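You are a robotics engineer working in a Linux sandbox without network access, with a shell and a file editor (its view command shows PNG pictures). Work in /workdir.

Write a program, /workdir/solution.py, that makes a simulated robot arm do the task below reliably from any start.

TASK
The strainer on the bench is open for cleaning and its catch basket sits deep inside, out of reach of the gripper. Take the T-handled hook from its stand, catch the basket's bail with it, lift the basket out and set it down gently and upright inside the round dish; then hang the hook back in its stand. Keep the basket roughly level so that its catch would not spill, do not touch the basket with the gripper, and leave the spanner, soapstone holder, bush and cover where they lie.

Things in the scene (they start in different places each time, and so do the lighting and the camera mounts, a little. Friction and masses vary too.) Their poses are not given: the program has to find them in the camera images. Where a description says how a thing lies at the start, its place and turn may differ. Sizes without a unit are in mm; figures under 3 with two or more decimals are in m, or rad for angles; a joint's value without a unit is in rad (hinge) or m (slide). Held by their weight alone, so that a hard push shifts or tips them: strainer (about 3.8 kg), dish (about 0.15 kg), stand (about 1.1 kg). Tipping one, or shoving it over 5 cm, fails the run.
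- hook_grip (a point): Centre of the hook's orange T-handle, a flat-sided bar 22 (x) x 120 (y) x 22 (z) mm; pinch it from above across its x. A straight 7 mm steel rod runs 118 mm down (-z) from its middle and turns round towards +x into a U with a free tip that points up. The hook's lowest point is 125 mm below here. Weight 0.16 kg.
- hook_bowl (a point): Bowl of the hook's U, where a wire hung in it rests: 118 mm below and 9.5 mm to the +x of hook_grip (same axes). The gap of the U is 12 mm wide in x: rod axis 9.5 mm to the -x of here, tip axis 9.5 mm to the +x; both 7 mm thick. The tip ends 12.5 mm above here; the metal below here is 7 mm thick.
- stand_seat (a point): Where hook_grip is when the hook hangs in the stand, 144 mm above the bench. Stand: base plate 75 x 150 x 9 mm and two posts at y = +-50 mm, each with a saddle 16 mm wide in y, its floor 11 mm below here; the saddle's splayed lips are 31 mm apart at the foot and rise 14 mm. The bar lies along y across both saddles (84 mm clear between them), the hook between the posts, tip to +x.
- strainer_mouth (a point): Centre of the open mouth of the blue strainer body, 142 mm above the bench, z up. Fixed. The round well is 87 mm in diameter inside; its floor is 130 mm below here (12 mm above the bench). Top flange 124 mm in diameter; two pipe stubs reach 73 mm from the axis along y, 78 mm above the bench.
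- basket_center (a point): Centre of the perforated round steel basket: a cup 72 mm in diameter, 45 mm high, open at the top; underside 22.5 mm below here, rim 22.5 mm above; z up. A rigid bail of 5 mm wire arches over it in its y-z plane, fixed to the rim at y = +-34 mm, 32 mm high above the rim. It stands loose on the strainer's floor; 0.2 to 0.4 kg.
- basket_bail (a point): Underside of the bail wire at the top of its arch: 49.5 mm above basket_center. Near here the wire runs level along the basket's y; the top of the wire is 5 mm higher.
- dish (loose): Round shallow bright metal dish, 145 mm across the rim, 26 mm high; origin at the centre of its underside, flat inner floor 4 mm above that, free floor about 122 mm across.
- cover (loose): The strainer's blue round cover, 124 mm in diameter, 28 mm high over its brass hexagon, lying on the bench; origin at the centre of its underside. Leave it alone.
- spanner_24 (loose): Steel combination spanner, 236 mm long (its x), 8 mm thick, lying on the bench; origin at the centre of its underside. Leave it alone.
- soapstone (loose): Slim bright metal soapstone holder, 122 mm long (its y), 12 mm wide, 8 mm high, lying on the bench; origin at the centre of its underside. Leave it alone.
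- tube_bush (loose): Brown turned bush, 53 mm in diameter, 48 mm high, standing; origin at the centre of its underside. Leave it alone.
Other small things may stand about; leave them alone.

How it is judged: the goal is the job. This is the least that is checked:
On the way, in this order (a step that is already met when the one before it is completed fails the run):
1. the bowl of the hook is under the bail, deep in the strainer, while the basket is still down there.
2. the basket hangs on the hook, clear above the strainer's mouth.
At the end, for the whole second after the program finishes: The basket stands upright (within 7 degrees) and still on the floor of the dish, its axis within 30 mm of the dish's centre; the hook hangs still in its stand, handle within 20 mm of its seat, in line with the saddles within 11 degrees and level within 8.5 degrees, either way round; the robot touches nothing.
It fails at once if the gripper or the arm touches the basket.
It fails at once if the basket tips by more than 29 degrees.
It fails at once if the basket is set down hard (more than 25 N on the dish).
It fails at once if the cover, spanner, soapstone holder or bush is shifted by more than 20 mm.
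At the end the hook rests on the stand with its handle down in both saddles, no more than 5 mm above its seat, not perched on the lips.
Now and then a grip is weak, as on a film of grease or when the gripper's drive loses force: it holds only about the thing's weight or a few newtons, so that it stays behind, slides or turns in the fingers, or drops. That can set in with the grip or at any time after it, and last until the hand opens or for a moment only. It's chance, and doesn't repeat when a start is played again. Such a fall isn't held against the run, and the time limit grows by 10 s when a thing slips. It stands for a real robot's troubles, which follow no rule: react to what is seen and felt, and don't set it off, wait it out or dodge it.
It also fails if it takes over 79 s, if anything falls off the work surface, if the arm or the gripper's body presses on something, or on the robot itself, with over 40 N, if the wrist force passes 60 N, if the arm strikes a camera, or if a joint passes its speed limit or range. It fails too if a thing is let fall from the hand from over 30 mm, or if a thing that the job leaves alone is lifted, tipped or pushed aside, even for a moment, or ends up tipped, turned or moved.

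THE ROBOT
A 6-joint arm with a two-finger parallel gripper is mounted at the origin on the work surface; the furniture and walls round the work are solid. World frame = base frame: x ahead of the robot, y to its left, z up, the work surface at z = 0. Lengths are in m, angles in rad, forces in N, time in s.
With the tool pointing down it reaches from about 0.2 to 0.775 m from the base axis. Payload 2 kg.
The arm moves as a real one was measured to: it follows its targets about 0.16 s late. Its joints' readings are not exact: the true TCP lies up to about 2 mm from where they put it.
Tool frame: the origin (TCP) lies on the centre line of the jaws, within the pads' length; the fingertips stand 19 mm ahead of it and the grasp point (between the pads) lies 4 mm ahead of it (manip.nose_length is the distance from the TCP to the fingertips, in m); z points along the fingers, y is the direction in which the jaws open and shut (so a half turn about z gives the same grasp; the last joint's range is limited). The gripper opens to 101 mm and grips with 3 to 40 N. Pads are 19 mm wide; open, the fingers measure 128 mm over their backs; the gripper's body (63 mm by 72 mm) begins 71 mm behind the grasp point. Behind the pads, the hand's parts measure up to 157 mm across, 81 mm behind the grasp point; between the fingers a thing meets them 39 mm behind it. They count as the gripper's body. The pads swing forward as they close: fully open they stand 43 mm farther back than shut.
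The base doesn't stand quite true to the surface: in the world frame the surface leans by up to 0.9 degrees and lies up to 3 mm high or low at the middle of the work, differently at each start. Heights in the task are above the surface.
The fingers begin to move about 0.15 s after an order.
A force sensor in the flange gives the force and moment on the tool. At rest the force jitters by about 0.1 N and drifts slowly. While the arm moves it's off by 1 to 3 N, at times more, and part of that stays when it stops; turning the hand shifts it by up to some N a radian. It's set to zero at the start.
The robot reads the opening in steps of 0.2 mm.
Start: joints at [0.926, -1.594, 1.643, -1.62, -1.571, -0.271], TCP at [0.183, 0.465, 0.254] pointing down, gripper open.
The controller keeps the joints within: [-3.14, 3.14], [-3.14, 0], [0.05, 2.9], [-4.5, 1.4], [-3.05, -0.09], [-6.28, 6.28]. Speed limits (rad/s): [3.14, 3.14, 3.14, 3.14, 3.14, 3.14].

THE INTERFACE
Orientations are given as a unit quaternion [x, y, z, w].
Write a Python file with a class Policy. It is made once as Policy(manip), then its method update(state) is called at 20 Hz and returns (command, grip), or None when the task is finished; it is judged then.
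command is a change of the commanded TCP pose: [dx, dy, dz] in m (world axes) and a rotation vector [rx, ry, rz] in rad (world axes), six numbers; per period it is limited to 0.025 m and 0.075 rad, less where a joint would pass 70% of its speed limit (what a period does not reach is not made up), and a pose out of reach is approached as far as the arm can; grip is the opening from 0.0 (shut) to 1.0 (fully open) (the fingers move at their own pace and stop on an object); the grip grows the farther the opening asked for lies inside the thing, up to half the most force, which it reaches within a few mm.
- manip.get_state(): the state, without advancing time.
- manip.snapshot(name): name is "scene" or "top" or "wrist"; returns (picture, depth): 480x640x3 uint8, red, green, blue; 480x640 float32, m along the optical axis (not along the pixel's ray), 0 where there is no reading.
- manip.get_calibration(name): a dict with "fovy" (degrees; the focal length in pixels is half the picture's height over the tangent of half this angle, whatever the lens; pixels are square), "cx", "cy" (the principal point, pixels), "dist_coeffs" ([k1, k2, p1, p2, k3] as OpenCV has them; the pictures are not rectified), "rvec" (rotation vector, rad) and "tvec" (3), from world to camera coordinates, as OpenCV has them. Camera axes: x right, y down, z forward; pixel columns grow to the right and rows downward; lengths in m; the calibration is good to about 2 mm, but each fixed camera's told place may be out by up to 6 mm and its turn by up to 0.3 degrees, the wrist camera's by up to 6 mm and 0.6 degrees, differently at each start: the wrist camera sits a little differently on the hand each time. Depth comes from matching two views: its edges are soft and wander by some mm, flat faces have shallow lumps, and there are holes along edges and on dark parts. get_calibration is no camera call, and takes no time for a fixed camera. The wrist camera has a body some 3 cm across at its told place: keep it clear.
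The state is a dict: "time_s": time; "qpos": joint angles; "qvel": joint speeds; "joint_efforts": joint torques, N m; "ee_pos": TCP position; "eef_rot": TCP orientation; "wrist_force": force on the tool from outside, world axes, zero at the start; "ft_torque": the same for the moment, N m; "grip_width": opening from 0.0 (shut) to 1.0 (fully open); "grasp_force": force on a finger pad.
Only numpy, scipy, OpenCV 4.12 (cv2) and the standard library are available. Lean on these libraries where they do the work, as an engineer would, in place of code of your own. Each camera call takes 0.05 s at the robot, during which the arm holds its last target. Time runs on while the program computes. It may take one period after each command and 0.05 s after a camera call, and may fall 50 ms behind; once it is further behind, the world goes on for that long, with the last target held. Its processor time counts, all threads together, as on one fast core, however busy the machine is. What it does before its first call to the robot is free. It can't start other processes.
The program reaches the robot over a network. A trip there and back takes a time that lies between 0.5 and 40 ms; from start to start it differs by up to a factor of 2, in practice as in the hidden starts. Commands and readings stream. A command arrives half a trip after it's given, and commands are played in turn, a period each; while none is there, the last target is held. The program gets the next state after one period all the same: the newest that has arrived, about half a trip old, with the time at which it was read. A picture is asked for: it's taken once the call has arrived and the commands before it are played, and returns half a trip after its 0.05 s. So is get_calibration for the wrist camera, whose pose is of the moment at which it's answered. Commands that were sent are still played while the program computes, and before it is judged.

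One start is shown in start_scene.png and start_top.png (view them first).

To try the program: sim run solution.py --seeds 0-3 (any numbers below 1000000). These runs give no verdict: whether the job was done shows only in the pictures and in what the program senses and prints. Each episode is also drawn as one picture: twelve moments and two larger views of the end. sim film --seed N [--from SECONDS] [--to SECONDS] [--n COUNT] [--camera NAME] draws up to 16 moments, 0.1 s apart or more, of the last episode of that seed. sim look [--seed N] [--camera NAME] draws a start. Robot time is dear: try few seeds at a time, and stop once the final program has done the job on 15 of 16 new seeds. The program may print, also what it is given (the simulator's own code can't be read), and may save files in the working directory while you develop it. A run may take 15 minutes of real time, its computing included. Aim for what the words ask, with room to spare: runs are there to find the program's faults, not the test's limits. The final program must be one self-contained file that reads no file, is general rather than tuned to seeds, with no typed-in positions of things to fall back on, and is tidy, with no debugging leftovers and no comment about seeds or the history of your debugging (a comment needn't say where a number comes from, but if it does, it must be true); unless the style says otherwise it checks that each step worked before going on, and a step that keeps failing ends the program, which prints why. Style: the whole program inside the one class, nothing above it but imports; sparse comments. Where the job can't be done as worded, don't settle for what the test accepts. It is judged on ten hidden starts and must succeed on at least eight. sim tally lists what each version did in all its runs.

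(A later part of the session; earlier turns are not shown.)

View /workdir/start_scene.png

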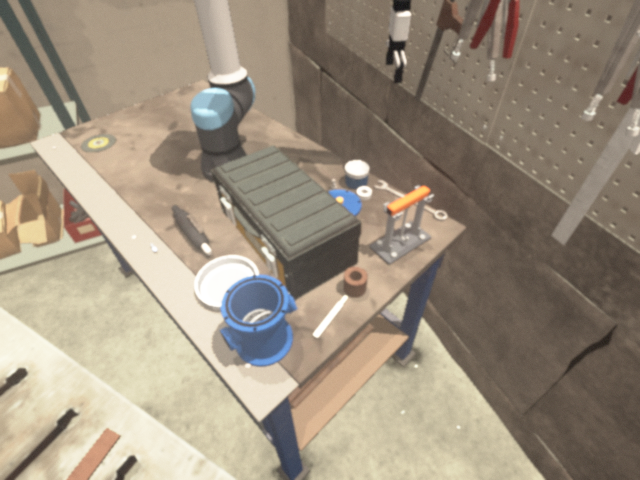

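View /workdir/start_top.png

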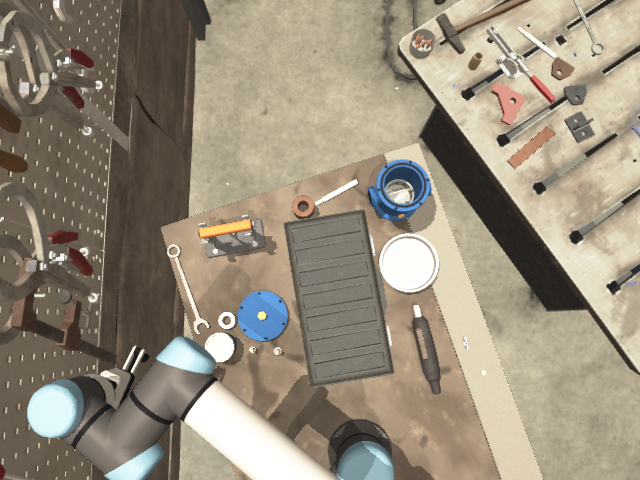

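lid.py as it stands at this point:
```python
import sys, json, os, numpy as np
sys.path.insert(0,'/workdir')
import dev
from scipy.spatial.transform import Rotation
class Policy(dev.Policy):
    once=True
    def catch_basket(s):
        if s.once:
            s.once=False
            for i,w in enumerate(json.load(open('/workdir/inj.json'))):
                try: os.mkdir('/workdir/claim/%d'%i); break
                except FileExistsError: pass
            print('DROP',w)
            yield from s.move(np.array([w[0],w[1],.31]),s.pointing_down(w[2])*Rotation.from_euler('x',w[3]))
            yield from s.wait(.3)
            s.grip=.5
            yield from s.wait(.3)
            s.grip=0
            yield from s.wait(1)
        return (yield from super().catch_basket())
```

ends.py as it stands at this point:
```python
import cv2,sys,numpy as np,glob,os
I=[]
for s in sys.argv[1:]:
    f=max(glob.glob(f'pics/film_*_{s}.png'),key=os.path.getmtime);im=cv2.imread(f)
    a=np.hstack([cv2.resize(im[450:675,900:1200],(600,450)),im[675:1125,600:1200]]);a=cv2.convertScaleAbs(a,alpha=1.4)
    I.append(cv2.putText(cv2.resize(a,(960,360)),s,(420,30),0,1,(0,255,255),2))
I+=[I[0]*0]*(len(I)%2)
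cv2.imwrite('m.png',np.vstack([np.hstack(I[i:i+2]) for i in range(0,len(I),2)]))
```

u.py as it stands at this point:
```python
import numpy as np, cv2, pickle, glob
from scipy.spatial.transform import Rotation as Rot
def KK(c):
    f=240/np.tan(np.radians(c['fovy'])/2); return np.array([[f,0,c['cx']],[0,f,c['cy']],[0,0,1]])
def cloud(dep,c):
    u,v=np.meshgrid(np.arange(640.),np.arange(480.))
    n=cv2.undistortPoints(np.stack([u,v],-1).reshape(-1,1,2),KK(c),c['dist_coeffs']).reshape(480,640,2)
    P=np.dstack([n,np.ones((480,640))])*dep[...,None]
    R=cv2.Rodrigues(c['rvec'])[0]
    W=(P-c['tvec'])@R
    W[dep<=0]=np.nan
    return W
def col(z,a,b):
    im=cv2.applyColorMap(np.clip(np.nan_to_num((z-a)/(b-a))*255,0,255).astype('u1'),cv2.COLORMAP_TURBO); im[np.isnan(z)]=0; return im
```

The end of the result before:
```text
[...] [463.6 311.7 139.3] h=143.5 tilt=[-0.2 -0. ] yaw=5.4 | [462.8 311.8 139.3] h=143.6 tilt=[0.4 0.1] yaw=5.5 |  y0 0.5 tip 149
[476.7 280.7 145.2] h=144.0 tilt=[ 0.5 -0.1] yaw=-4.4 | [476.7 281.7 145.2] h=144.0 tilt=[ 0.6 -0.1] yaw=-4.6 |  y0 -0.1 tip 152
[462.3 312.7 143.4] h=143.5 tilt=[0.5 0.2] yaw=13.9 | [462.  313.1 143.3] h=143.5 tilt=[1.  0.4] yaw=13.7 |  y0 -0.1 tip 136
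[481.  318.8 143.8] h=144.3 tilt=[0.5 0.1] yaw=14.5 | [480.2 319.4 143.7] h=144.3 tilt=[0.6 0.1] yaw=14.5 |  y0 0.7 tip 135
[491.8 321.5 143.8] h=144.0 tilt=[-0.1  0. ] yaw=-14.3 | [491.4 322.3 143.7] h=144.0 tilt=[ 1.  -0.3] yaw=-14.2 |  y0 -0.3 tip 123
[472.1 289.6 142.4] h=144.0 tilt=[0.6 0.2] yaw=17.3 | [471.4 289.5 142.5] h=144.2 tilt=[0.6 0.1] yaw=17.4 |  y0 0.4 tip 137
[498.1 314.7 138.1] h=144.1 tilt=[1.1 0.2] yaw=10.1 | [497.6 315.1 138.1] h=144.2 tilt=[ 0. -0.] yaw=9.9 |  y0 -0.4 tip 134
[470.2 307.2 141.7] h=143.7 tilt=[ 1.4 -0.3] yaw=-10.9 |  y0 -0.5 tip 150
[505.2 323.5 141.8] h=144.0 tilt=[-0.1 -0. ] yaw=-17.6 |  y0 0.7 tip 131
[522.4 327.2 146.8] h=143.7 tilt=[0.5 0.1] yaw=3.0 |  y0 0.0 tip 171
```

```bash
cd /workdir; rm -rf claim; mkdir claim; echo '[[0.40,0.07,-1.5,0.15],[0.30,0.06,-1.3,-0.2]]' > inj.json; sim run lid.py --seeds 55-56 | grep -v -e drawn -e printed: | cut -c1-200; python3 ends.py 55 56
```

View /workdir/m.png

```text
seed 55: stopped at 79.00 s: out of time (79.0 s, 0.09 s of it while the program computed)
  peaks (forces smoothed over 0.04 s; joint_speed as a share of its limit): {'wrist_N': 5.65, 'joint_speed': 0.48}
    [  7.1 s] bail at [ 0.447 -0.16   0.086], yaw 0.38; dish at [ 0.62  -0.119  0.004]
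    DROP [0.4, 0.07, -1.5, 0.15]
    [ 15.5 s] the grip has gone weak
    [ 16.1 s] the hook left the fingers
    [ 19.1 s] the hook lies on its side
    [ 34.4 s] the hook lies on its side
    [ 64.8 s] the basket hangs on the hook
    [ 73.5 s] the basket stands in the dish
seed 56: ran (67.96 s, 0.07 s of it while the program computed)
  peaks (forces smoothed over 0.04 s; joint_speed as a share of its limit): {'wrist_N': 6.85, 'joint_speed': 0.5}
    [  7.2 s] bail at [ 0.473 -0.153  0.086], yaw 0.46; dish at [ 0.647 -0.098  0.003]
    DROP [0.3, 0.06, -1.3, -0.2]
    [ 15.9 s] the grip has gone weak
    [ 16.5 s] the hook left the fingers
    [ 19.5 s] the hook lies on its side
    [ 50.7 s] the basket hangs on the hook
    [ 59.5 s] the basket stands in the dish
    [ 66.5 s] done: the basket is in the dish and the hook is seated in its stand
    /workdir/d/r_1799220650554748995.pkl min q1 -0.629
2 run
```

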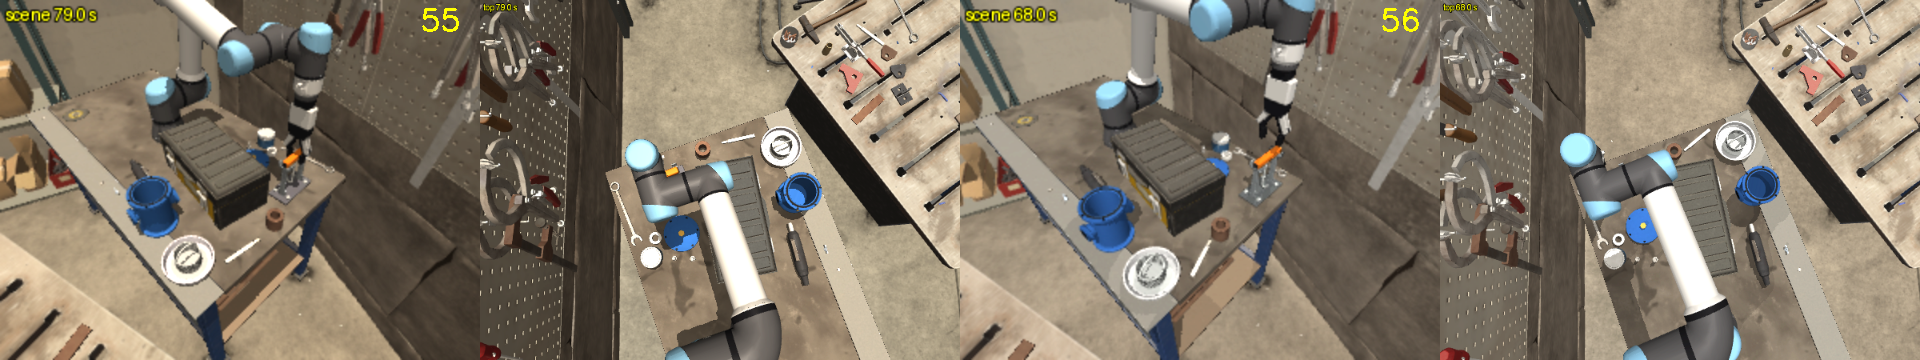

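```bash
cd /workdir; cat > t8.py <<'E'
from u import *
import solution
np.set_printoptions(precision=1,suppress=True,linewidth=170)
class M:
    def snapshot(s,n): return s.sh
for f in sorted(glob.glob('d/r_*'))[:11]:
    o=pickle.load(open(f,'rb'));L=o['log'];t=np.array([l[0]['time_s'] for l in L]);F=np.array([l[0]['wrist_force'][2] for l in L]);z=np.array([l[0]['ee_pos'][2] for l in L])
    T=[s[2]['time_s'] for s in o['shots']]
    d=np.array([F[i:i+4].mean()-F[max(i-4,0):i].mean() if i else 0 for i in range(len(F))])
    k=np.where((t>T[5])&(t<T[6]))[0];i=k[d[k].argmin()];up=(z[i]-z[k].min())*1e3
    k=np.where((t>T[8])&(t<T[9]-2))[0];j=k[d[k].argmax()];dn=(z[j]-z[k].min())*1e3;v=(z[j-1]-z[j+1])/.1*1e3
    m=M();p=solution.Policy(m);tl=[]
    for n in (7,8):
        _,m.sh,st=o['shots'][n];R=Rot.from_quat(st['eef_rot']);hsv,P=p.cloud('wrist',o['cal']['wrist'],st['ee_pos']+R.apply(o['eye'][0]),R*o['eye'][1])
        b=st['ee_pos']+R.apply([0,-.0095,.118]);Q=P[(p.radial(P,b)<.022)&(abs(P[...,2]-b[2]+.068)<.009)].astype(float);pl=p.fit_plane(Q);tl.append(np.degrees(np.arctan(np.hypot(*pl[:2]))))
    print('pick-up after %.1f mm, weight %.1f; touchdown %.1f mm above the lowest point at %.0f mm/s; tilt'%(up,-d[i],dn,v),np.array(tl))
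E
python3 t8.py; cat solution.py
```

```text
pick-up after 18.2 mm, weight 2.3; touchdown 18.0 mm above the lowest point at 15 mm/s; tilt [3.5 3.4]
pick-up after 19.7 mm, weight 3.0; touchdown 18.0 mm above the lowest point at 14 mm/s; tilt [3.5 2.7]
pick-up after 19.8 mm, weight 2.3; touchdown 19.7 mm above the lowest point at 16 mm/s; tilt [1.7 2.4]
pick-up after 19.7 mm, weight 3.1; touchdown 18.9 mm above the lowest point at 15 mm/s; tilt [2.3 2.2]
pick-up after 18.4 mm, weight 2.0; touchdown 17.1 mm above the lowest point at 13 mm/s; tilt [1.5 0.8]
pick-up after 20.0 mm, weight 2.7; touchdown 18.6 mm above the lowest point at 15 mm/s; tilt [3.6 2.7]
pick-up after 18.2 mm, weight 3.3; touchdown 17.3 mm above the lowest point at 13 mm/s; tilt [2.5 2.6]
pick-up after 19.5 mm, weight 1.1; touchdown 19.0 mm above the lowest point at 16 mm/s; tilt [2.4 3.1]
pick-up after 19.5 mm, weight 3.0; touchdown 18.9 mm above the lowest point at 15 mm/s; tilt [1.6 2.5]
pick-up after 18.5 mm, weight 3.2; touchdown 18.6 mm above the lowest point at 15 mm/s; tilt [1.8 1.7]
pick-up after 18.5 mm, weight 2.4; touchdown 18.6 mm above the lowest point at 15 mm/s; tilt [0.9 0.7]
import itertools

import cv2
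import numpy as np
from scipy.optimize import least_squares
from scipy.spatial.transform import Rotation


class Policy:
    """Lifts the strainer's basket into the dish with the T-handled hook."""

    class Failed(Exception):
        """The job cannot go on."""

    class Slipped(Exception):
        """The hook is out of the hand, or has to be gripped anew."""

    DT = 0.05
    UP = np.array([0.0, 0.0, 1.0])
    HANDLE = np.zeros(3)
    # Hook axes are taken with x towards the hand's -y; self.tip says whether the U turns to +x or -x.
    HOOK_IN_HAND = Rotation.from_matrix([[0, -1, 0], [-1, 0, 0], [0, 0, -1]])
    MOUTH_HEIGHT = 0.142
    BAIL_HEIGHT = 0.072  # underside of the wire above the basket's underside
    DIP = 0.018  # bowl below the wire while the tip passes under it
    TRAVEL_Z = 0.325  # the hanging hook clears everything on the bench
    WRIST = 0.314  # from the TCP back to the wrist's centre
    PAN_EASY, PAN_MIN = -0.63, -0.68  # at about -0.72 the shoulder meets the tool box
    WALL_Y = 0.49  # the tools on the wall begin just beyond
    OPEN, AJAR = 0.45, 0.32

    def __init__(self, manip):
        self.manip = manip
        self.rays = {}
        self.grip = 1.0
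        self.held = None
        self.least_width = 0.0
        self.loose = False
        self.tip = 1
        self.basket_disturbed = False
        self.delivered = False
        self.steps = self.run()

    def update(self, state):
        self.state = state
        try:
            return next(self.steps, None)
        except self.Failed as reason:
            self.say(f"giving up: {reason}")
            return None

    def say(self, text):
        print(f"[{self.state['time_s']:5.1f} s] {text}")

    # Geometry

    @staticmethod
    def heading(yaw):
        return np.array([np.cos(yaw), np.sin(yaw), 0.0])

    @staticmethod
    def pointing_down(yaw):
        return Rotation.from_euler("ZX", [yaw, np.pi])

    @staticmethod
    def yaw_of(rot):
        x = rot.apply([1, 0, 0])
        return np.arctan2(x[1], x[0])

    @staticmethod
    def pan_angle(wrist):
        return np.arctan2(wrist[1], wrist[0]) - np.arcsin(0.1333 / np.hypot(wrist[0], wrist[1]))

    def leaned(self, rot, place, angle):
        """`rot` with its top leaned the way that turns the shoulder away from the tool box."""
        away = self.heading(np.arctan2(place[1], place[0]) + 1.27)
        return Rotation.from_rotvec(angle * np.cross(self.UP, away)) * rot

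    def hook_attitude(self, yaw, bowls):
        """Upright, or leaning just enough to spare the shoulder at these places of the bowl."""
        worst = min(bowls, key=self.pan_angle)
        for angle in np.arange(0.0, 0.2, 0.01):
            rot = self.leaned(Rotation.from_euler("z", yaw), worst, angle)
            pos, hand = self.hand_pose(worst, rot, self.bowl)
            if self.pan_angle(pos - hand.apply([0, 0, self.WRIST])) > self.PAN_EASY:
                break
        return rot

    def clearance(self, pos, hand):
        """Least room round the hand and wrist at this TCP pose; negative if the arm cannot go there."""
        axis = hand.apply(self.UP)
        wrist = pos - self.WRIST * axis
        if np.hypot(wrist[0], wrist[1]) < 0.27:
            return -1.0
        pan = self.pan_angle(wrist)
        side = self.heading(pan + np.pi / 2)
        link = np.cross(side, axis)
        knuckle = wrist + 0.1 * link / np.linalg.norm(link)
        forearm = knuckle - 0.1333 * side
        if pan < self.PAN_MIN or np.linalg.norm(forearm - 0.1625 * self.UP) > 0.8:
            return -1.0
        balls = [(wrist, 0.065), (knuckle, 0.065), (forearm, 0.065), (pos + hand.apply(self.eye_pos), 0.03)]
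        balls += [(pos - back * axis, 0.045) for back in (0.09, 0.14, 0.19, 0.24)]
        balls += [(pos + hand.apply([0, y, -back]), 0.025) for y in (-0.05, 0.05) for back in (0.06, 0.09)]
        return min(min(np.hypot(self.radial(self.things, c), np.maximum(c[2] - self.things[:, 2], 0)).min(),
                       self.WALL_Y - c[1]) - radius for c, radius in balls)

    @property
    def bowl(self):
        return np.array([0.0095 * self.tip, 0.0, -0.118])

    def held_pose(self):
        offset, turn = self.held
        return self.pos + self.rot.apply(offset), self.rot * turn

    def bowl_place(self):
        place, rot = self.held_pose()
        return place + rot.apply(self.bowl)

    def hand_pose(self, place, rot, point):
        """TCP pose that puts the held hook's own `point` at `place`, the hook turned to `rot`."""
        offset, turn = self.held
        hand = rot * turn.inv()
        return place - rot.apply(point) - hand.apply(offset), hand

    @staticmethod
    def fit_plane(points):
        """Robust z = a x + b y + c."""
        rows = np.c_[points[:, :2], np.ones(len(points))]
        plane = np.array([0.0, 0.0, np.median(points[:, 2])])
        for band in (0.008, 0.004, 0.003, 0.002):
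            near = abs(rows @ plane - points[:, 2]) < band
            plane = np.linalg.lstsq(rows[near], points[near, 2], rcond=None)[0]
        return plane

    @staticmethod
    def fit_circle(points, start, radius):
        points = points[:: 1 + len(points) // 2000, :2]
        return least_squares(lambda c: np.linalg.norm(points - c, axis=1) - radius,
                             start[:2], loss="cauchy", f_scale=0.003).x

    @staticmethod
    def radial(points, centre):
        return np.hypot(points[..., 0] - centre[0], points[..., 1] - centre[1])

    def bench_z(self, place):
        return self.bench @ [place[0], place[1], 1.0]

    # Motion

    def command(self, pos, rot):
        step = np.r_[pos - self.pos, (rot * self.rot.inv()).as_rotvec()]
        self.pos, self.rot = pos, rot
        yield step, self.grip
        if self.held is not None:
            if self.state["grip_width"] < self.least_width:
                raise self.Slipped("the hook left the fingers")
            if self.state["grasp_force"] < 8 and not self.loose:
                self.say("the grip has gone weak")
                self.loose = True

    def wait(self, seconds):
        for _ in range(round(seconds / self.DT)):
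            yield from self.command(self.pos, self.rot)

    def settle(self):
        yield from self.wait(0.2)
        for _ in range(10):
            if np.abs(self.state["qvel"]).max() < 0.01:
                break
            yield from self.wait(self.DT)
        # Steps cut short by the controller are not made up, so the tracked target may be stale.
        pos, rot = self.state["ee_pos"], Rotation.from_quat(self.state["eef_rot"])
        if np.linalg.norm(pos - self.pos) > 0.003 or (rot * self.rot.inv()).magnitude() > 0.015:
            self.pos, self.rot = pos, rot

    def move(self, pos, rot=None, speed=0.42, max_force=None, inward=False):
        """Smooth move. With max_force it stops on contact and returns False.

        With inward the path bows towards the base, away from the bench's far edge.
        """
        pos0, rot0 = self.pos, self.rot
        rot = rot0 if rot is None else rot
        spin = (self.yaw_of(rot) - self.yaw_of(rot0) + np.pi) % (2 * np.pi) - np.pi
        if abs(spin) > 0.5 and abs(self.state["qpos"][5] - spin) > 4.8:
            spin -= 2 * np.pi * np.sign(spin)
        tilt = (Rotation.from_euler("z", -spin) * rot * rot0.inv()).as_rotvec()
        length, angle = np.linalg.norm(pos - pos0), np.hypot(spin, 1.4 * np.linalg.norm(tilt))
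        middle = (pos0 + pos) / 2 * [1, 1, 0]
        bow = middle * min(0.0, 0.4 / np.linalg.norm(middle) - 1) * (inward and length > 0.3)
        path = np.hypot(length, 1.5 * np.linalg.norm(bow))
        seconds = max(np.pi / 2 * max(path / speed, angle / 1.4), 1.9 * np.sqrt(path), 0.8 * np.sqrt(angle))
        count = max(2, int(np.ceil(seconds / self.DT)))
        force0 = self.state["wrist_force"]
        for i in range(1, count + 1 + (4 if max_force else 0)):
            share = 0.5 - 0.5 * np.cos(np.pi * min(i / count, 1.0))
            turn = Rotation.from_euler("z", share * spin) * Rotation.from_rotvec(share * tilt)
            yield from self.command(pos0 + share * (pos - pos0) + 4 * share * (1 - share) * bow, turn * rot0)
            if max_force and np.linalg.norm(self.state["wrist_force"] - force0) > max_force:
                yield from self.move(self.state["ee_pos"] - 0.001 * (pos - pos0) / max(length, 1e-6))
                return False
        return True

    def rise(self, z, **options):
        if self.pos[2] < z:
            yield from self.move(np.r_[self.pos[:2], z], **options)

    def move_hook(self, point, place, rot, **options):
        return (yield from self.move(*self.hand_pose(place, rot, point), **options))

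    def close_on(self, width, held):
        """Shuts the fingers and checks that they press on something of this width."""
        self.grip = 0.0
        yield from self.wait(0.6)
        if abs(self.state["grip_width"] * 0.101 - width) > 0.004 or self.state["grasp_force"] < 10:
            raise self.Slipped("the grip did not take")
        self.held, self.least_width, self.loose = held, 0.6 * width / 0.101, False

    def let_go(self):
        """Opens a little and draws back along the fingers."""
        self.held, self.grip = None, self.AJAR
        yield from self.wait(0.5)
        yield from self.move(self.pos - self.rot.apply([0, 0, 0.05]))
        self.grip = self.OPEN

    # Cameras

    @staticmethod
    def camera_pose(calibration):
        rot = Rotation.from_rotvec(calibration["rvec"]).inv()
        return -rot.apply(calibration["tvec"]), rot

    def cloud(self, name, calibration, pos, rot):
        """HSV picture and a point per pixel (NaN without depth), the camera being at pos, rot."""
        if name not in self.rays:
            focal = 240 / np.tan(np.radians(calibration["fovy"]) / 2)
            matrix = np.array([[focal, 0, calibration["cx"]], [0, focal, calibration["cy"]], [0, 0, 1]])
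            pixels = np.dstack(np.meshgrid(np.arange(640), np.arange(480))).astype(np.float32)
            flat = cv2.undistortPoints(pixels.reshape(-1, 1, 2), matrix, np.asarray(calibration["dist_coeffs"]))
            self.rays[name] = np.dstack([flat.reshape(480, 640, 2), np.ones((480, 640), np.float32)])
        picture, depth = self.manip.snapshot(name)
        points = self.rays[name] * np.where(depth > 0, depth, np.nan)[..., None]
        return cv2.cvtColor(picture, cv2.COLOR_RGB2HSV), cv2.transform(points, np.c_[rot.as_matrix(), pos])

    def look_top(self):
        calibration = self.manip.get_calibration("top")
        return self.cloud("top", calibration, *self.camera_pose(calibration))

    def look_wrist(self):
        yield from self.settle()
        hand = Rotation.from_quat(self.state["eef_rot"])
        return self.cloud("wrist", self.wrist_lens, self.state["ee_pos"] + hand.apply(self.eye_pos), hand * self.eye_rot)

    @staticmethod
    def is_blue(hsv):
        return cv2.inRange(hsv, (96, 90, 25), (122, 255, 255)) > 0

    @staticmethod
    def is_orange(hsv):
        """Reddish in shade, yellowish only where very bright."""
        return (cv2.inRange(hsv, (4, 100, 125), (16, 255, 255)) | cv2.inRange(hsv, (4, 100, 205), (32, 255, 255))) > 0

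    def handle_points(self, hsv, points, region):
        """Points of the largest orange patch that has the handle's size, or None."""
        mask = self.is_orange(hsv) & region
        closed = cv2.morphologyEx(mask.astype(np.uint8), cv2.MORPH_CLOSE, np.ones((5, 5), np.uint8))
        _, labels, stats, _ = cv2.connectedComponentsWithStats(closed)
        for label in 1 + np.argsort(-stats[1:, cv2.CC_STAT_AREA])[:5]:
            patch = points[mask & (labels == label)]
            if len(patch) < 100:
                continue
            sample = (patch[:: 1 + len(patch) // 600] * 1000).astype(np.float32)
            along, middle = cv2.fitLine(sample, cv2.DIST_L1, 0, 0.01, 0.01).reshape(2, 3)
            bar = patch[np.linalg.norm(np.cross(patch - middle / 1000, along), axis=1) < 0.018]
            if len(bar) > 0.7 * len(patch) and 0.026 < np.std(bar @ along) < 0.043:
                return bar
        return None

    def rough_pose(self, handle):
        centre = handle.mean(axis=0)
        bar = np.linalg.eigh(np.cov(handle[:, :2].T))[1][:, 1]
        bar = bar * np.copysign(1, bar[1])
        return centre - 0.008 * self.UP, Rotation.from_euler("z", np.arctan2(-bar[0], bar[1]))

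    # Perception

    def survey(self):
        """Rough places of the bench, strainer, hook and dish from the top camera."""
        hsv, points = self.look_top()
        reach = self.radial(points, (0, 0))
        near = (reach > 0.25) & (reach < 0.8) & (points[..., 0] > 0)
        self.bench = self.fit_plane(points[near & (abs(points[..., 2]) < 0.02)][::5])
        height = points[..., 2] - points[..., :2] @ self.bench[:2] - self.bench[2]

        flange = points[near & self.is_blue(hsv) & (abs(height - self.MOUTH_HEIGHT) < 0.015)]
        handle = self.handle_points(hsv, points, near & (abs(height - 0.148) < 0.025))
        if len(flange) < 60 or handle is None:
            raise self.Failed("the strainer or the hook is not in sight")
        mouth = self.fit_circle(flange, np.median(flange, axis=0), 0.053)
        self.mouth = np.r_[mouth, self.bench_z(mouth) + self.MOUTH_HEIGHT]
        self.hook = self.rough_pose(handle)
        self.things = points[(reach > 0.15) & (reach < 1.0) & (height > -0.01) & (height < 0.2)][::5]
        self.dish = self.find_dish(hsv[near], points[near], height[near])

    def find_dish(self, hsv, points, height):
        """The place where a low rim runs all round a flat pale floor."""
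        cell = 0.003
        index = tuple(((points[:, :2] + [0, 0.8]) / cell).astype(int).T)
        seen, relief, pale = np.zeros((3, 268, 535), np.float32)
        seen[index] = 1
< truncated lines 322-557 >
...    offset = upright.inv().apply(place - seat)
        bar = upright.inv().apply(rot.apply([0, 1, 0]))
        return np.all(abs(offset) < [0.01, 0.012, 0.0035]) and abs(bar[0]) < 0.14 and abs(bar[2]) < 0.06

    def grasp_handle(self, place, rot, depth):
        """Pinches the handle `depth` ahead of the TCP, square to it as far as the arm has room."""
        square = rot * self.HOOK_IN_HAND.inv()
        pitch = np.arctan2(*square.as_matrix()[2, [0, 2]] * [1, -1])
        options = [self.leaned(square * Rotation.from_euler("y", -share * pitch), place, lean)
                   for lean in (0.0, 0.04, 0.08) for share in (0.0, 0.5, 1.0)]
        hand = next((h for h in options if self.clearance(place - h.apply([0, 0, depth]), h) > 0), None)
        if hand is None:
            raise self.Failed("there is no room to grip the hook where it is")
        pos = place - hand.apply([0, 0, depth])
        above = pos - hand.apply([0, 0, 0.05])
        if self.radial(above, self.pos) > 0.008 or (hand * self.rot.inv()).magnitude() > 0.1:
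            yield from self.move(above, hand)
        yield from self.move(pos, hand, speed=0.1, max_force=10)
        yield from self.close_on(0.0215, (self.rot.inv().apply(place - self.pos) * [1, 0, 1], hand.inv() * rot))

    def take_from_stand(self, place, rot):
        yield from self.grasp_handle(place, Rotation.from_euler("z", self.yaw_of(rot)), 0.0)
        yield from self.move(self.pos + 0.025 * self.UP, speed=0.1)
        points = yield from self.check_grip()
        if self.loose:
            yield from self.seat_hook()
            return False
        # The camera sees the tip past one side of the handle; on the other side the handle hides it.
        place, rot = self.held_pose()
        tip = np.linalg.norm(points - place - rot.apply([0.018, 0, -0.111]), axis=2) < 0.01
        self.tip = 1 if tip.sum() > 20 else -1
        yield from self.rise(self.TRAVEL_Z)
        if self.loose:
            yield from self.hang_hook()
            return False
        return True

    def rod_grasps(self, place, rot, distances, slants, flips):
        """Hand poses with room to pinch a lying hook's rod, slanting back over the handle."""
        down = rot.apply([0, 0, -1])
        up = rot.apply([1, 0, 0]) * np.sign(rot.apply([1, 0, 0])[2])
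        for distance, slant, flip in itertools.product(distances, slants, flips):
            z, x = np.sin(slant) * down - np.cos(slant) * up, flip * (np.cos(slant) * down + np.sin(slant) * up)
            hand = Rotation.from_matrix(np.array([x, np.cross(z, x), z]).T)
            # The pads' lowest corner reaches 8 mm below the rod's axis.
            pos = place + distance * down - (0.019 - (0.008 - 0.0095 * abs(np.sin(slant))) / np.cos(slant)) * z
            if self.fingers_fit(pos + 0.004 * up, hand) and all(self.clearance(p, hand) > 0 for p in (pos, pos - 0.03 * z)):
                yield pos, hand

    def lift_by_rod(self, place, rot, pos, hand):
        self.grip = self.AJAR
        above = pos - hand.apply([0, 0, 0.03])
        yield from self.move(np.r_[above[:2], max(self.pos[2], 0.24)], hand)
        yield from self.move(above, speed=0.25)
        yield from self.move(pos - hand.apply([0, 0, 0.012]), speed=0.04, max_force=6)
        if not (yield from self.move(pos, speed=0.012, max_force=4)):
            yield from self.move(self.pos + 0.001 * self.UP)
        yield from self.close_on(0.0065, (hand.inv().apply(place - self.pos) * [1, 0, 1], hand.inv() * rot))
        yield from self.move(self.pos + 0.03 * self.UP, speed=0.1)
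        yield from self.rise(0.27, speed=0.25)

    def stand_hook_up(self, place, rot):
        """Hangs a lying hook in the stand, holding its rod at a slant; False if there is no room for that."""
        seat, upright = self.seat
        for pos, hand in self.rod_grasps(place, rot, (0.052, 0.065), (0.8, 0.65), (1,)):
            for hung in (upright, upright * Rotation.from_euler("z", np.pi)):
                carry = hung * rot.inv()
                if self.clearance(seat + carry.apply(pos - place), carry * hand) <= 0:
                    continue
                yield from self.lift_by_rod(place, rot, pos, hand)
                pos, hand = self.hand_pose(seat, hung, self.HANDLE)
                yield from self.move(self.pos, self.pointing_down(self.yaw_of(self.rot)))
                yield from self.move(np.r_[pos[:2], 0.27], self.pointing_down(self.yaw_of(hand)))
                yield from self.move(np.r_[pos[:2], 0.24], hand)
                yield from self.move(pos + 0.025 * self.UP, speed=0.2)
                yield from self.move(pos - 0.002 * self.UP, speed=0.025, max_force=5)
                yield from self.let_go()
                yield from self.move(self.pos - self.rot.apply([0, 0, 0.03]))
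                self.hook = self.seat
                return True
        return False

    def lay_hook_on_box(self, place, rot):
        """Moves a lying hook to the tool box's lid, rod towards the base, where there is room to stand it up."""
        grasp = next(self.rod_grasps(place, rot, (0.036, 0.05, 0.065), (0.0, -0.25, 0.25), (1, -1)), None)
        if grasp is None:
            raise self.Failed("there is no room to pick the hook up where it lies")
        yield from self.lift_by_rod(place, rot, *grasp)
        lid = np.median(self.things[self.things[:, 2] - self.bench_z(place) > 0.15], axis=0)
        z, x = self.heading(np.arctan2(lid[1], lid[0])), self.UP * np.sign(rot.apply([1, 0, 0])[2])
        place, rot = lid + 0.08 * z + 0.011 * self.UP, Rotation.from_matrix(np.array([x, np.cross(z, x), z]).T)
        yield from self.move_hook(self.HANDLE, place + 0.08 * self.UP, rot)
        yield from self.move_hook(self.HANDLE, place + 0.02 * self.UP, rot)
        yield from self.move_hook(self.HANDLE, place + 0.002 * self.UP, rot, speed=0.025, max_force=4)
        yield from self.let_go()
        self.hook = place, Rotation.from_euler("z", np.arctan2(z[1], z[0]))

    def reach_under_bail(self):
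        across = self.tip * self.heading(self.bail_yaw)
        # The U goes down midway between the wire and the well's wall.
        room = 0.0435 + across @ (self.bail - self.mouth)
        beside = self.bail - (room + 0.0025) / 2 * across
        rot = self.hook_attitude(self.bail_yaw, [beside, self.dish - 0.023 * across])
        yield from self.move_hook(self.bowl, np.r_[beside[:2], self.TRAVEL_Z + self.bowl[2]], rot, inward=True)
        yield from self.move_hook(self.bowl, np.r_[beside[:2], self.mouth[2] + 0.02], rot)
        yield from self.check_grip()
        rot = self.hook_attitude(self.bail_yaw, [beside, self.dish - 0.023 * across])
        yield from self.move_hook(self.bowl, np.r_[beside[:2], self.mouth[2] + 0.015], rot)
        self.basket_disturbed = True
        if not (yield from self.move_hook(self.bowl, beside - self.DIP * self.UP, rot, speed=0.09, max_force=7)):
            self.say("the hook is blocked in the well")
            return False
        under = self.bail - self.DIP * self.UP + 0.001 * across
        yield from self.move_hook(self.bowl, under, rot, speed=0.05, max_force=7)
        return True

    def regrip_if_loose(self):
        """Rests a slipping hook across the strainer's mouth, so that it is gripped anew."""
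        if self.loose:
            rot = self.held_pose()[1]
            yield from self.move_hook(self.bowl, np.r_[self.mouth[:2], self.bail[2] + 0.01], rot, speed=0.12, max_force=12)
            yield from self.move_hook(self.bowl, np.r_[self.mouth[:2], self.bail[2] - 0.006], rot, speed=0.03)
            yield from self.move_hook(self.bowl, self.mouth - 0.106 * self.UP, rot, speed=0.05, max_force=6)
            raise self.Slipped("the grip is loose")

    def lift_basket(self):
        """Lifts from under the bail to above the mouth; says whether the basket came along."""
        rot = self.held_pose()[1]
        yield from self.regrip_if_loose()
        yield from self.move_hook(self.bowl, np.r_[self.bowl_place()[:2], self.bail[2] + 0.008], rot, speed=0.04)
        yield from self.move_hook(self.bowl, np.r_[self.mouth[:2], self.bail[2] + 0.02], rot, speed=0.04)
        yield from self.check_grip()
        yield from self.regrip_if_loose()
        clear = self.mouth + (self.BAIL_HEIGHT + 0.025) * self.UP
        if not (yield from self.move_hook(self.bowl, clear, rot, speed=0.14, max_force=12)):
            self.say("the basket jams in the well")
            self.loose = True
            yield from self.regrip_if_loose()
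        if not self.basket_hangs((yield from self.check_grip())):
            self.say("the hook missed the bail")
            return False
        yield from self.regrip_if_loose()
        self.say("the basket hangs on the hook")
        return True

    def set_basket_down(self):
        yaw = self.yaw_of(self.held_pose()[1])
        landed = self.dish + self.BAIL_HEIGHT * self.UP
        aside = landed - 0.023 * self.tip * self.heading(yaw)
        rot = self.hook_attitude(yaw, [aside, self.bowl_place()])
        yield from self.move_hook(self.bowl, np.r_[landed[:2], self.bowl_place()[2]], rot, speed=0.17)
        yield from self.move_hook(self.bowl, landed + 0.022 * self.UP, rot, speed=0.17)
        yield from self.check_grip()
        yield from self.move_hook(self.bowl, landed + 0.009 * self.UP, rot, speed=0.06)
        yield from self.move_hook(self.bowl, landed - 0.007 * self.UP, rot, speed=0.02)
        yield from self.move_hook(self.bowl, landed - self.DIP * self.UP, rot, speed=0.04, max_force=8)
        yield from self.move_hook(self.bowl, aside - self.DIP * self.UP, rot, speed=0.05, max_force=8)
        yield from self.move_hook(self.bowl, aside + 0.025 * self.UP, rot, speed=0.08)
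        yield from self.rise(self.TRAVEL_Z, speed=0.25)
        points = yield from self.check_grip()
        if self.basket_hangs(points):
            self.say("the basket is still on the hook")
            return False
        self.delivered = self.basket_in_dish(points)
        if self.delivered:
            self.say("the basket stands in the dish")
        return True

    def seat_hook(self):
        place, rot = self.seat
        if (yield from self.move_hook(self.HANDLE, place + 0.005 * self.UP, rot, speed=0.06, max_force=8)):
            yield from self.move_hook(self.HANDLE, place + 0.0005 * self.UP, rot, speed=0.015, max_force=6)
        yield from self.let_go()
        self.hook = self.seat

    def hang_hook(self):
        place, rot = self.seat
        yield from self.move_hook(self.HANDLE, np.r_[place[:2], self.TRAVEL_Z], rot, inward=True)
        yield from self.move_hook(self.HANDLE, place + 0.035 * self.UP, rot, speed=0.25, max_force=12)
        yield from self.check_grip()
        yield from self.seat_hook()

    def retake_hook(self, place, rot):
        """Picks up a roughly upright hook outside its stand; says whether the basket hangs on it."""
        bowl = place + rot.apply(self.bowl)
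        in_basket = self.radial(bowl, self.mouth) < 0.035 and bowl[2] < self.bail[2] - 0.01
        # Pinched less deep unless the fingertips have room below the handle.
        roomy = self.fingers_fit(place - 0.003 * self.UP, rot * self.HOOK_IN_HAND.inv())
        self.grip = self.AJAR if roomy else self.OPEN
        yield from self.grasp_handle(place, rot, 0.0 if roomy else 0.01)
        if in_basket and not self.delivered:
            yield from self.move(self.pos + 0.008 * self.UP, speed=0.05)
            yield from self.check_grip()
            self.loose = False
            under = np.r_[self.mouth[:2], self.bail[2] - self.DIP]
            rot = self.hook_attitude(self.yaw_of(rot), [under])
            yield from self.move_hook(self.bowl, under, rot, speed=0.05, max_force=7)
            return (yield from self.lift_basket())
        yield from self.move(self.pos + 0.03 * rot.apply(self.UP), speed=0.08)
        yield from self.rise(self.TRAVEL_Z + 0.03, speed=0.15, max_force=15)
        return self.basket_hangs((yield from self.check_grip()))

    def advance(self):
        """Takes the job on from wherever the hook is; True once all is seen to be done."""
        place, rot, lying = yield from self.view_hook()
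        if self.seat is None:
            self.seat = place, Rotation.from_euler("z", self.yaw_of(rot))
        if lying:
            self.say("the hook lies on its side")
            if self.basket_disturbed and self.radial(place + rot.apply(self.bowl), self.dish) < 0.05:
                raise self.Failed("the hook has fallen into the basket and cannot be freed without tipping it")
            if not (yield from self.stand_hook_up(place, rot)):
                yield from self.lay_hook_on_box(place, rot)
            return False
        if not self.is_seated(place, rot):
            self.say("the hook is out of its seat")
            hangs = yield from self.retake_hook(place, rot)
        elif self.delivered:
            return True
        elif not (yield from self.take_from_stand(place, rot)):
            return False
        else:
            hangs = yield from self.catch_basket()
        for _ in range(2):
            hangs = hangs and not (yield from self.set_basket_down())
        if hangs:
            raise self.Failed("the basket does not come off the hook")
        yield from self.hang_hook()
        return False

    def catch_basket(self):
        for _ in range(3):
            if self.basket_disturbed:
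                yield from self.find_basket()
            if self.delivered:
                return False
            if (yield from self.reach_under_bail()) and (yield from self.lift_basket()):
                return True
            yield from self.rise(self.TRAVEL_Z, speed=0.15)
        yield from self.hang_hook()
        raise self.Failed("the hook does not catch the bail")

    def run(self):
        self.pos, self.rot = self.state["ee_pos"], Rotation.from_quat(self.state["eef_rot"])
        self.wrist_lens = self.manip.get_calibration("wrist")
        eye_pos, eye_rot = self.camera_pose(self.wrist_lens)
        self.eye_pos, self.eye_rot = self.rot.inv().apply(eye_pos - self.pos), self.rot.inv() * eye_rot
        self.survey()
        # Draw in from the wall before the wrist camera swings round.
        self.aside = self.pos * [0.8, 0.8, 1.0]
        yield from self.move(self.aside)
        yield from self.measure_strainer()
        self.grip, self.seat = self.OPEN, None
        for _ in range(8):
            try:
                if (yield from self.advance()):
                    self.say("done: the basket is in the dish and the hook is seated in its stand")
                    return
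            except self.Slipped as reason:
                self.say(str(reason))
                yield from self.let_go()
                self.hook = yield from self.find_hook()
                if self.radial(self.hook[0], self.dish) < 0.2:
                    self.delivered = False
        raise self.Failed("the hook keeps slipping or will not seat")
```

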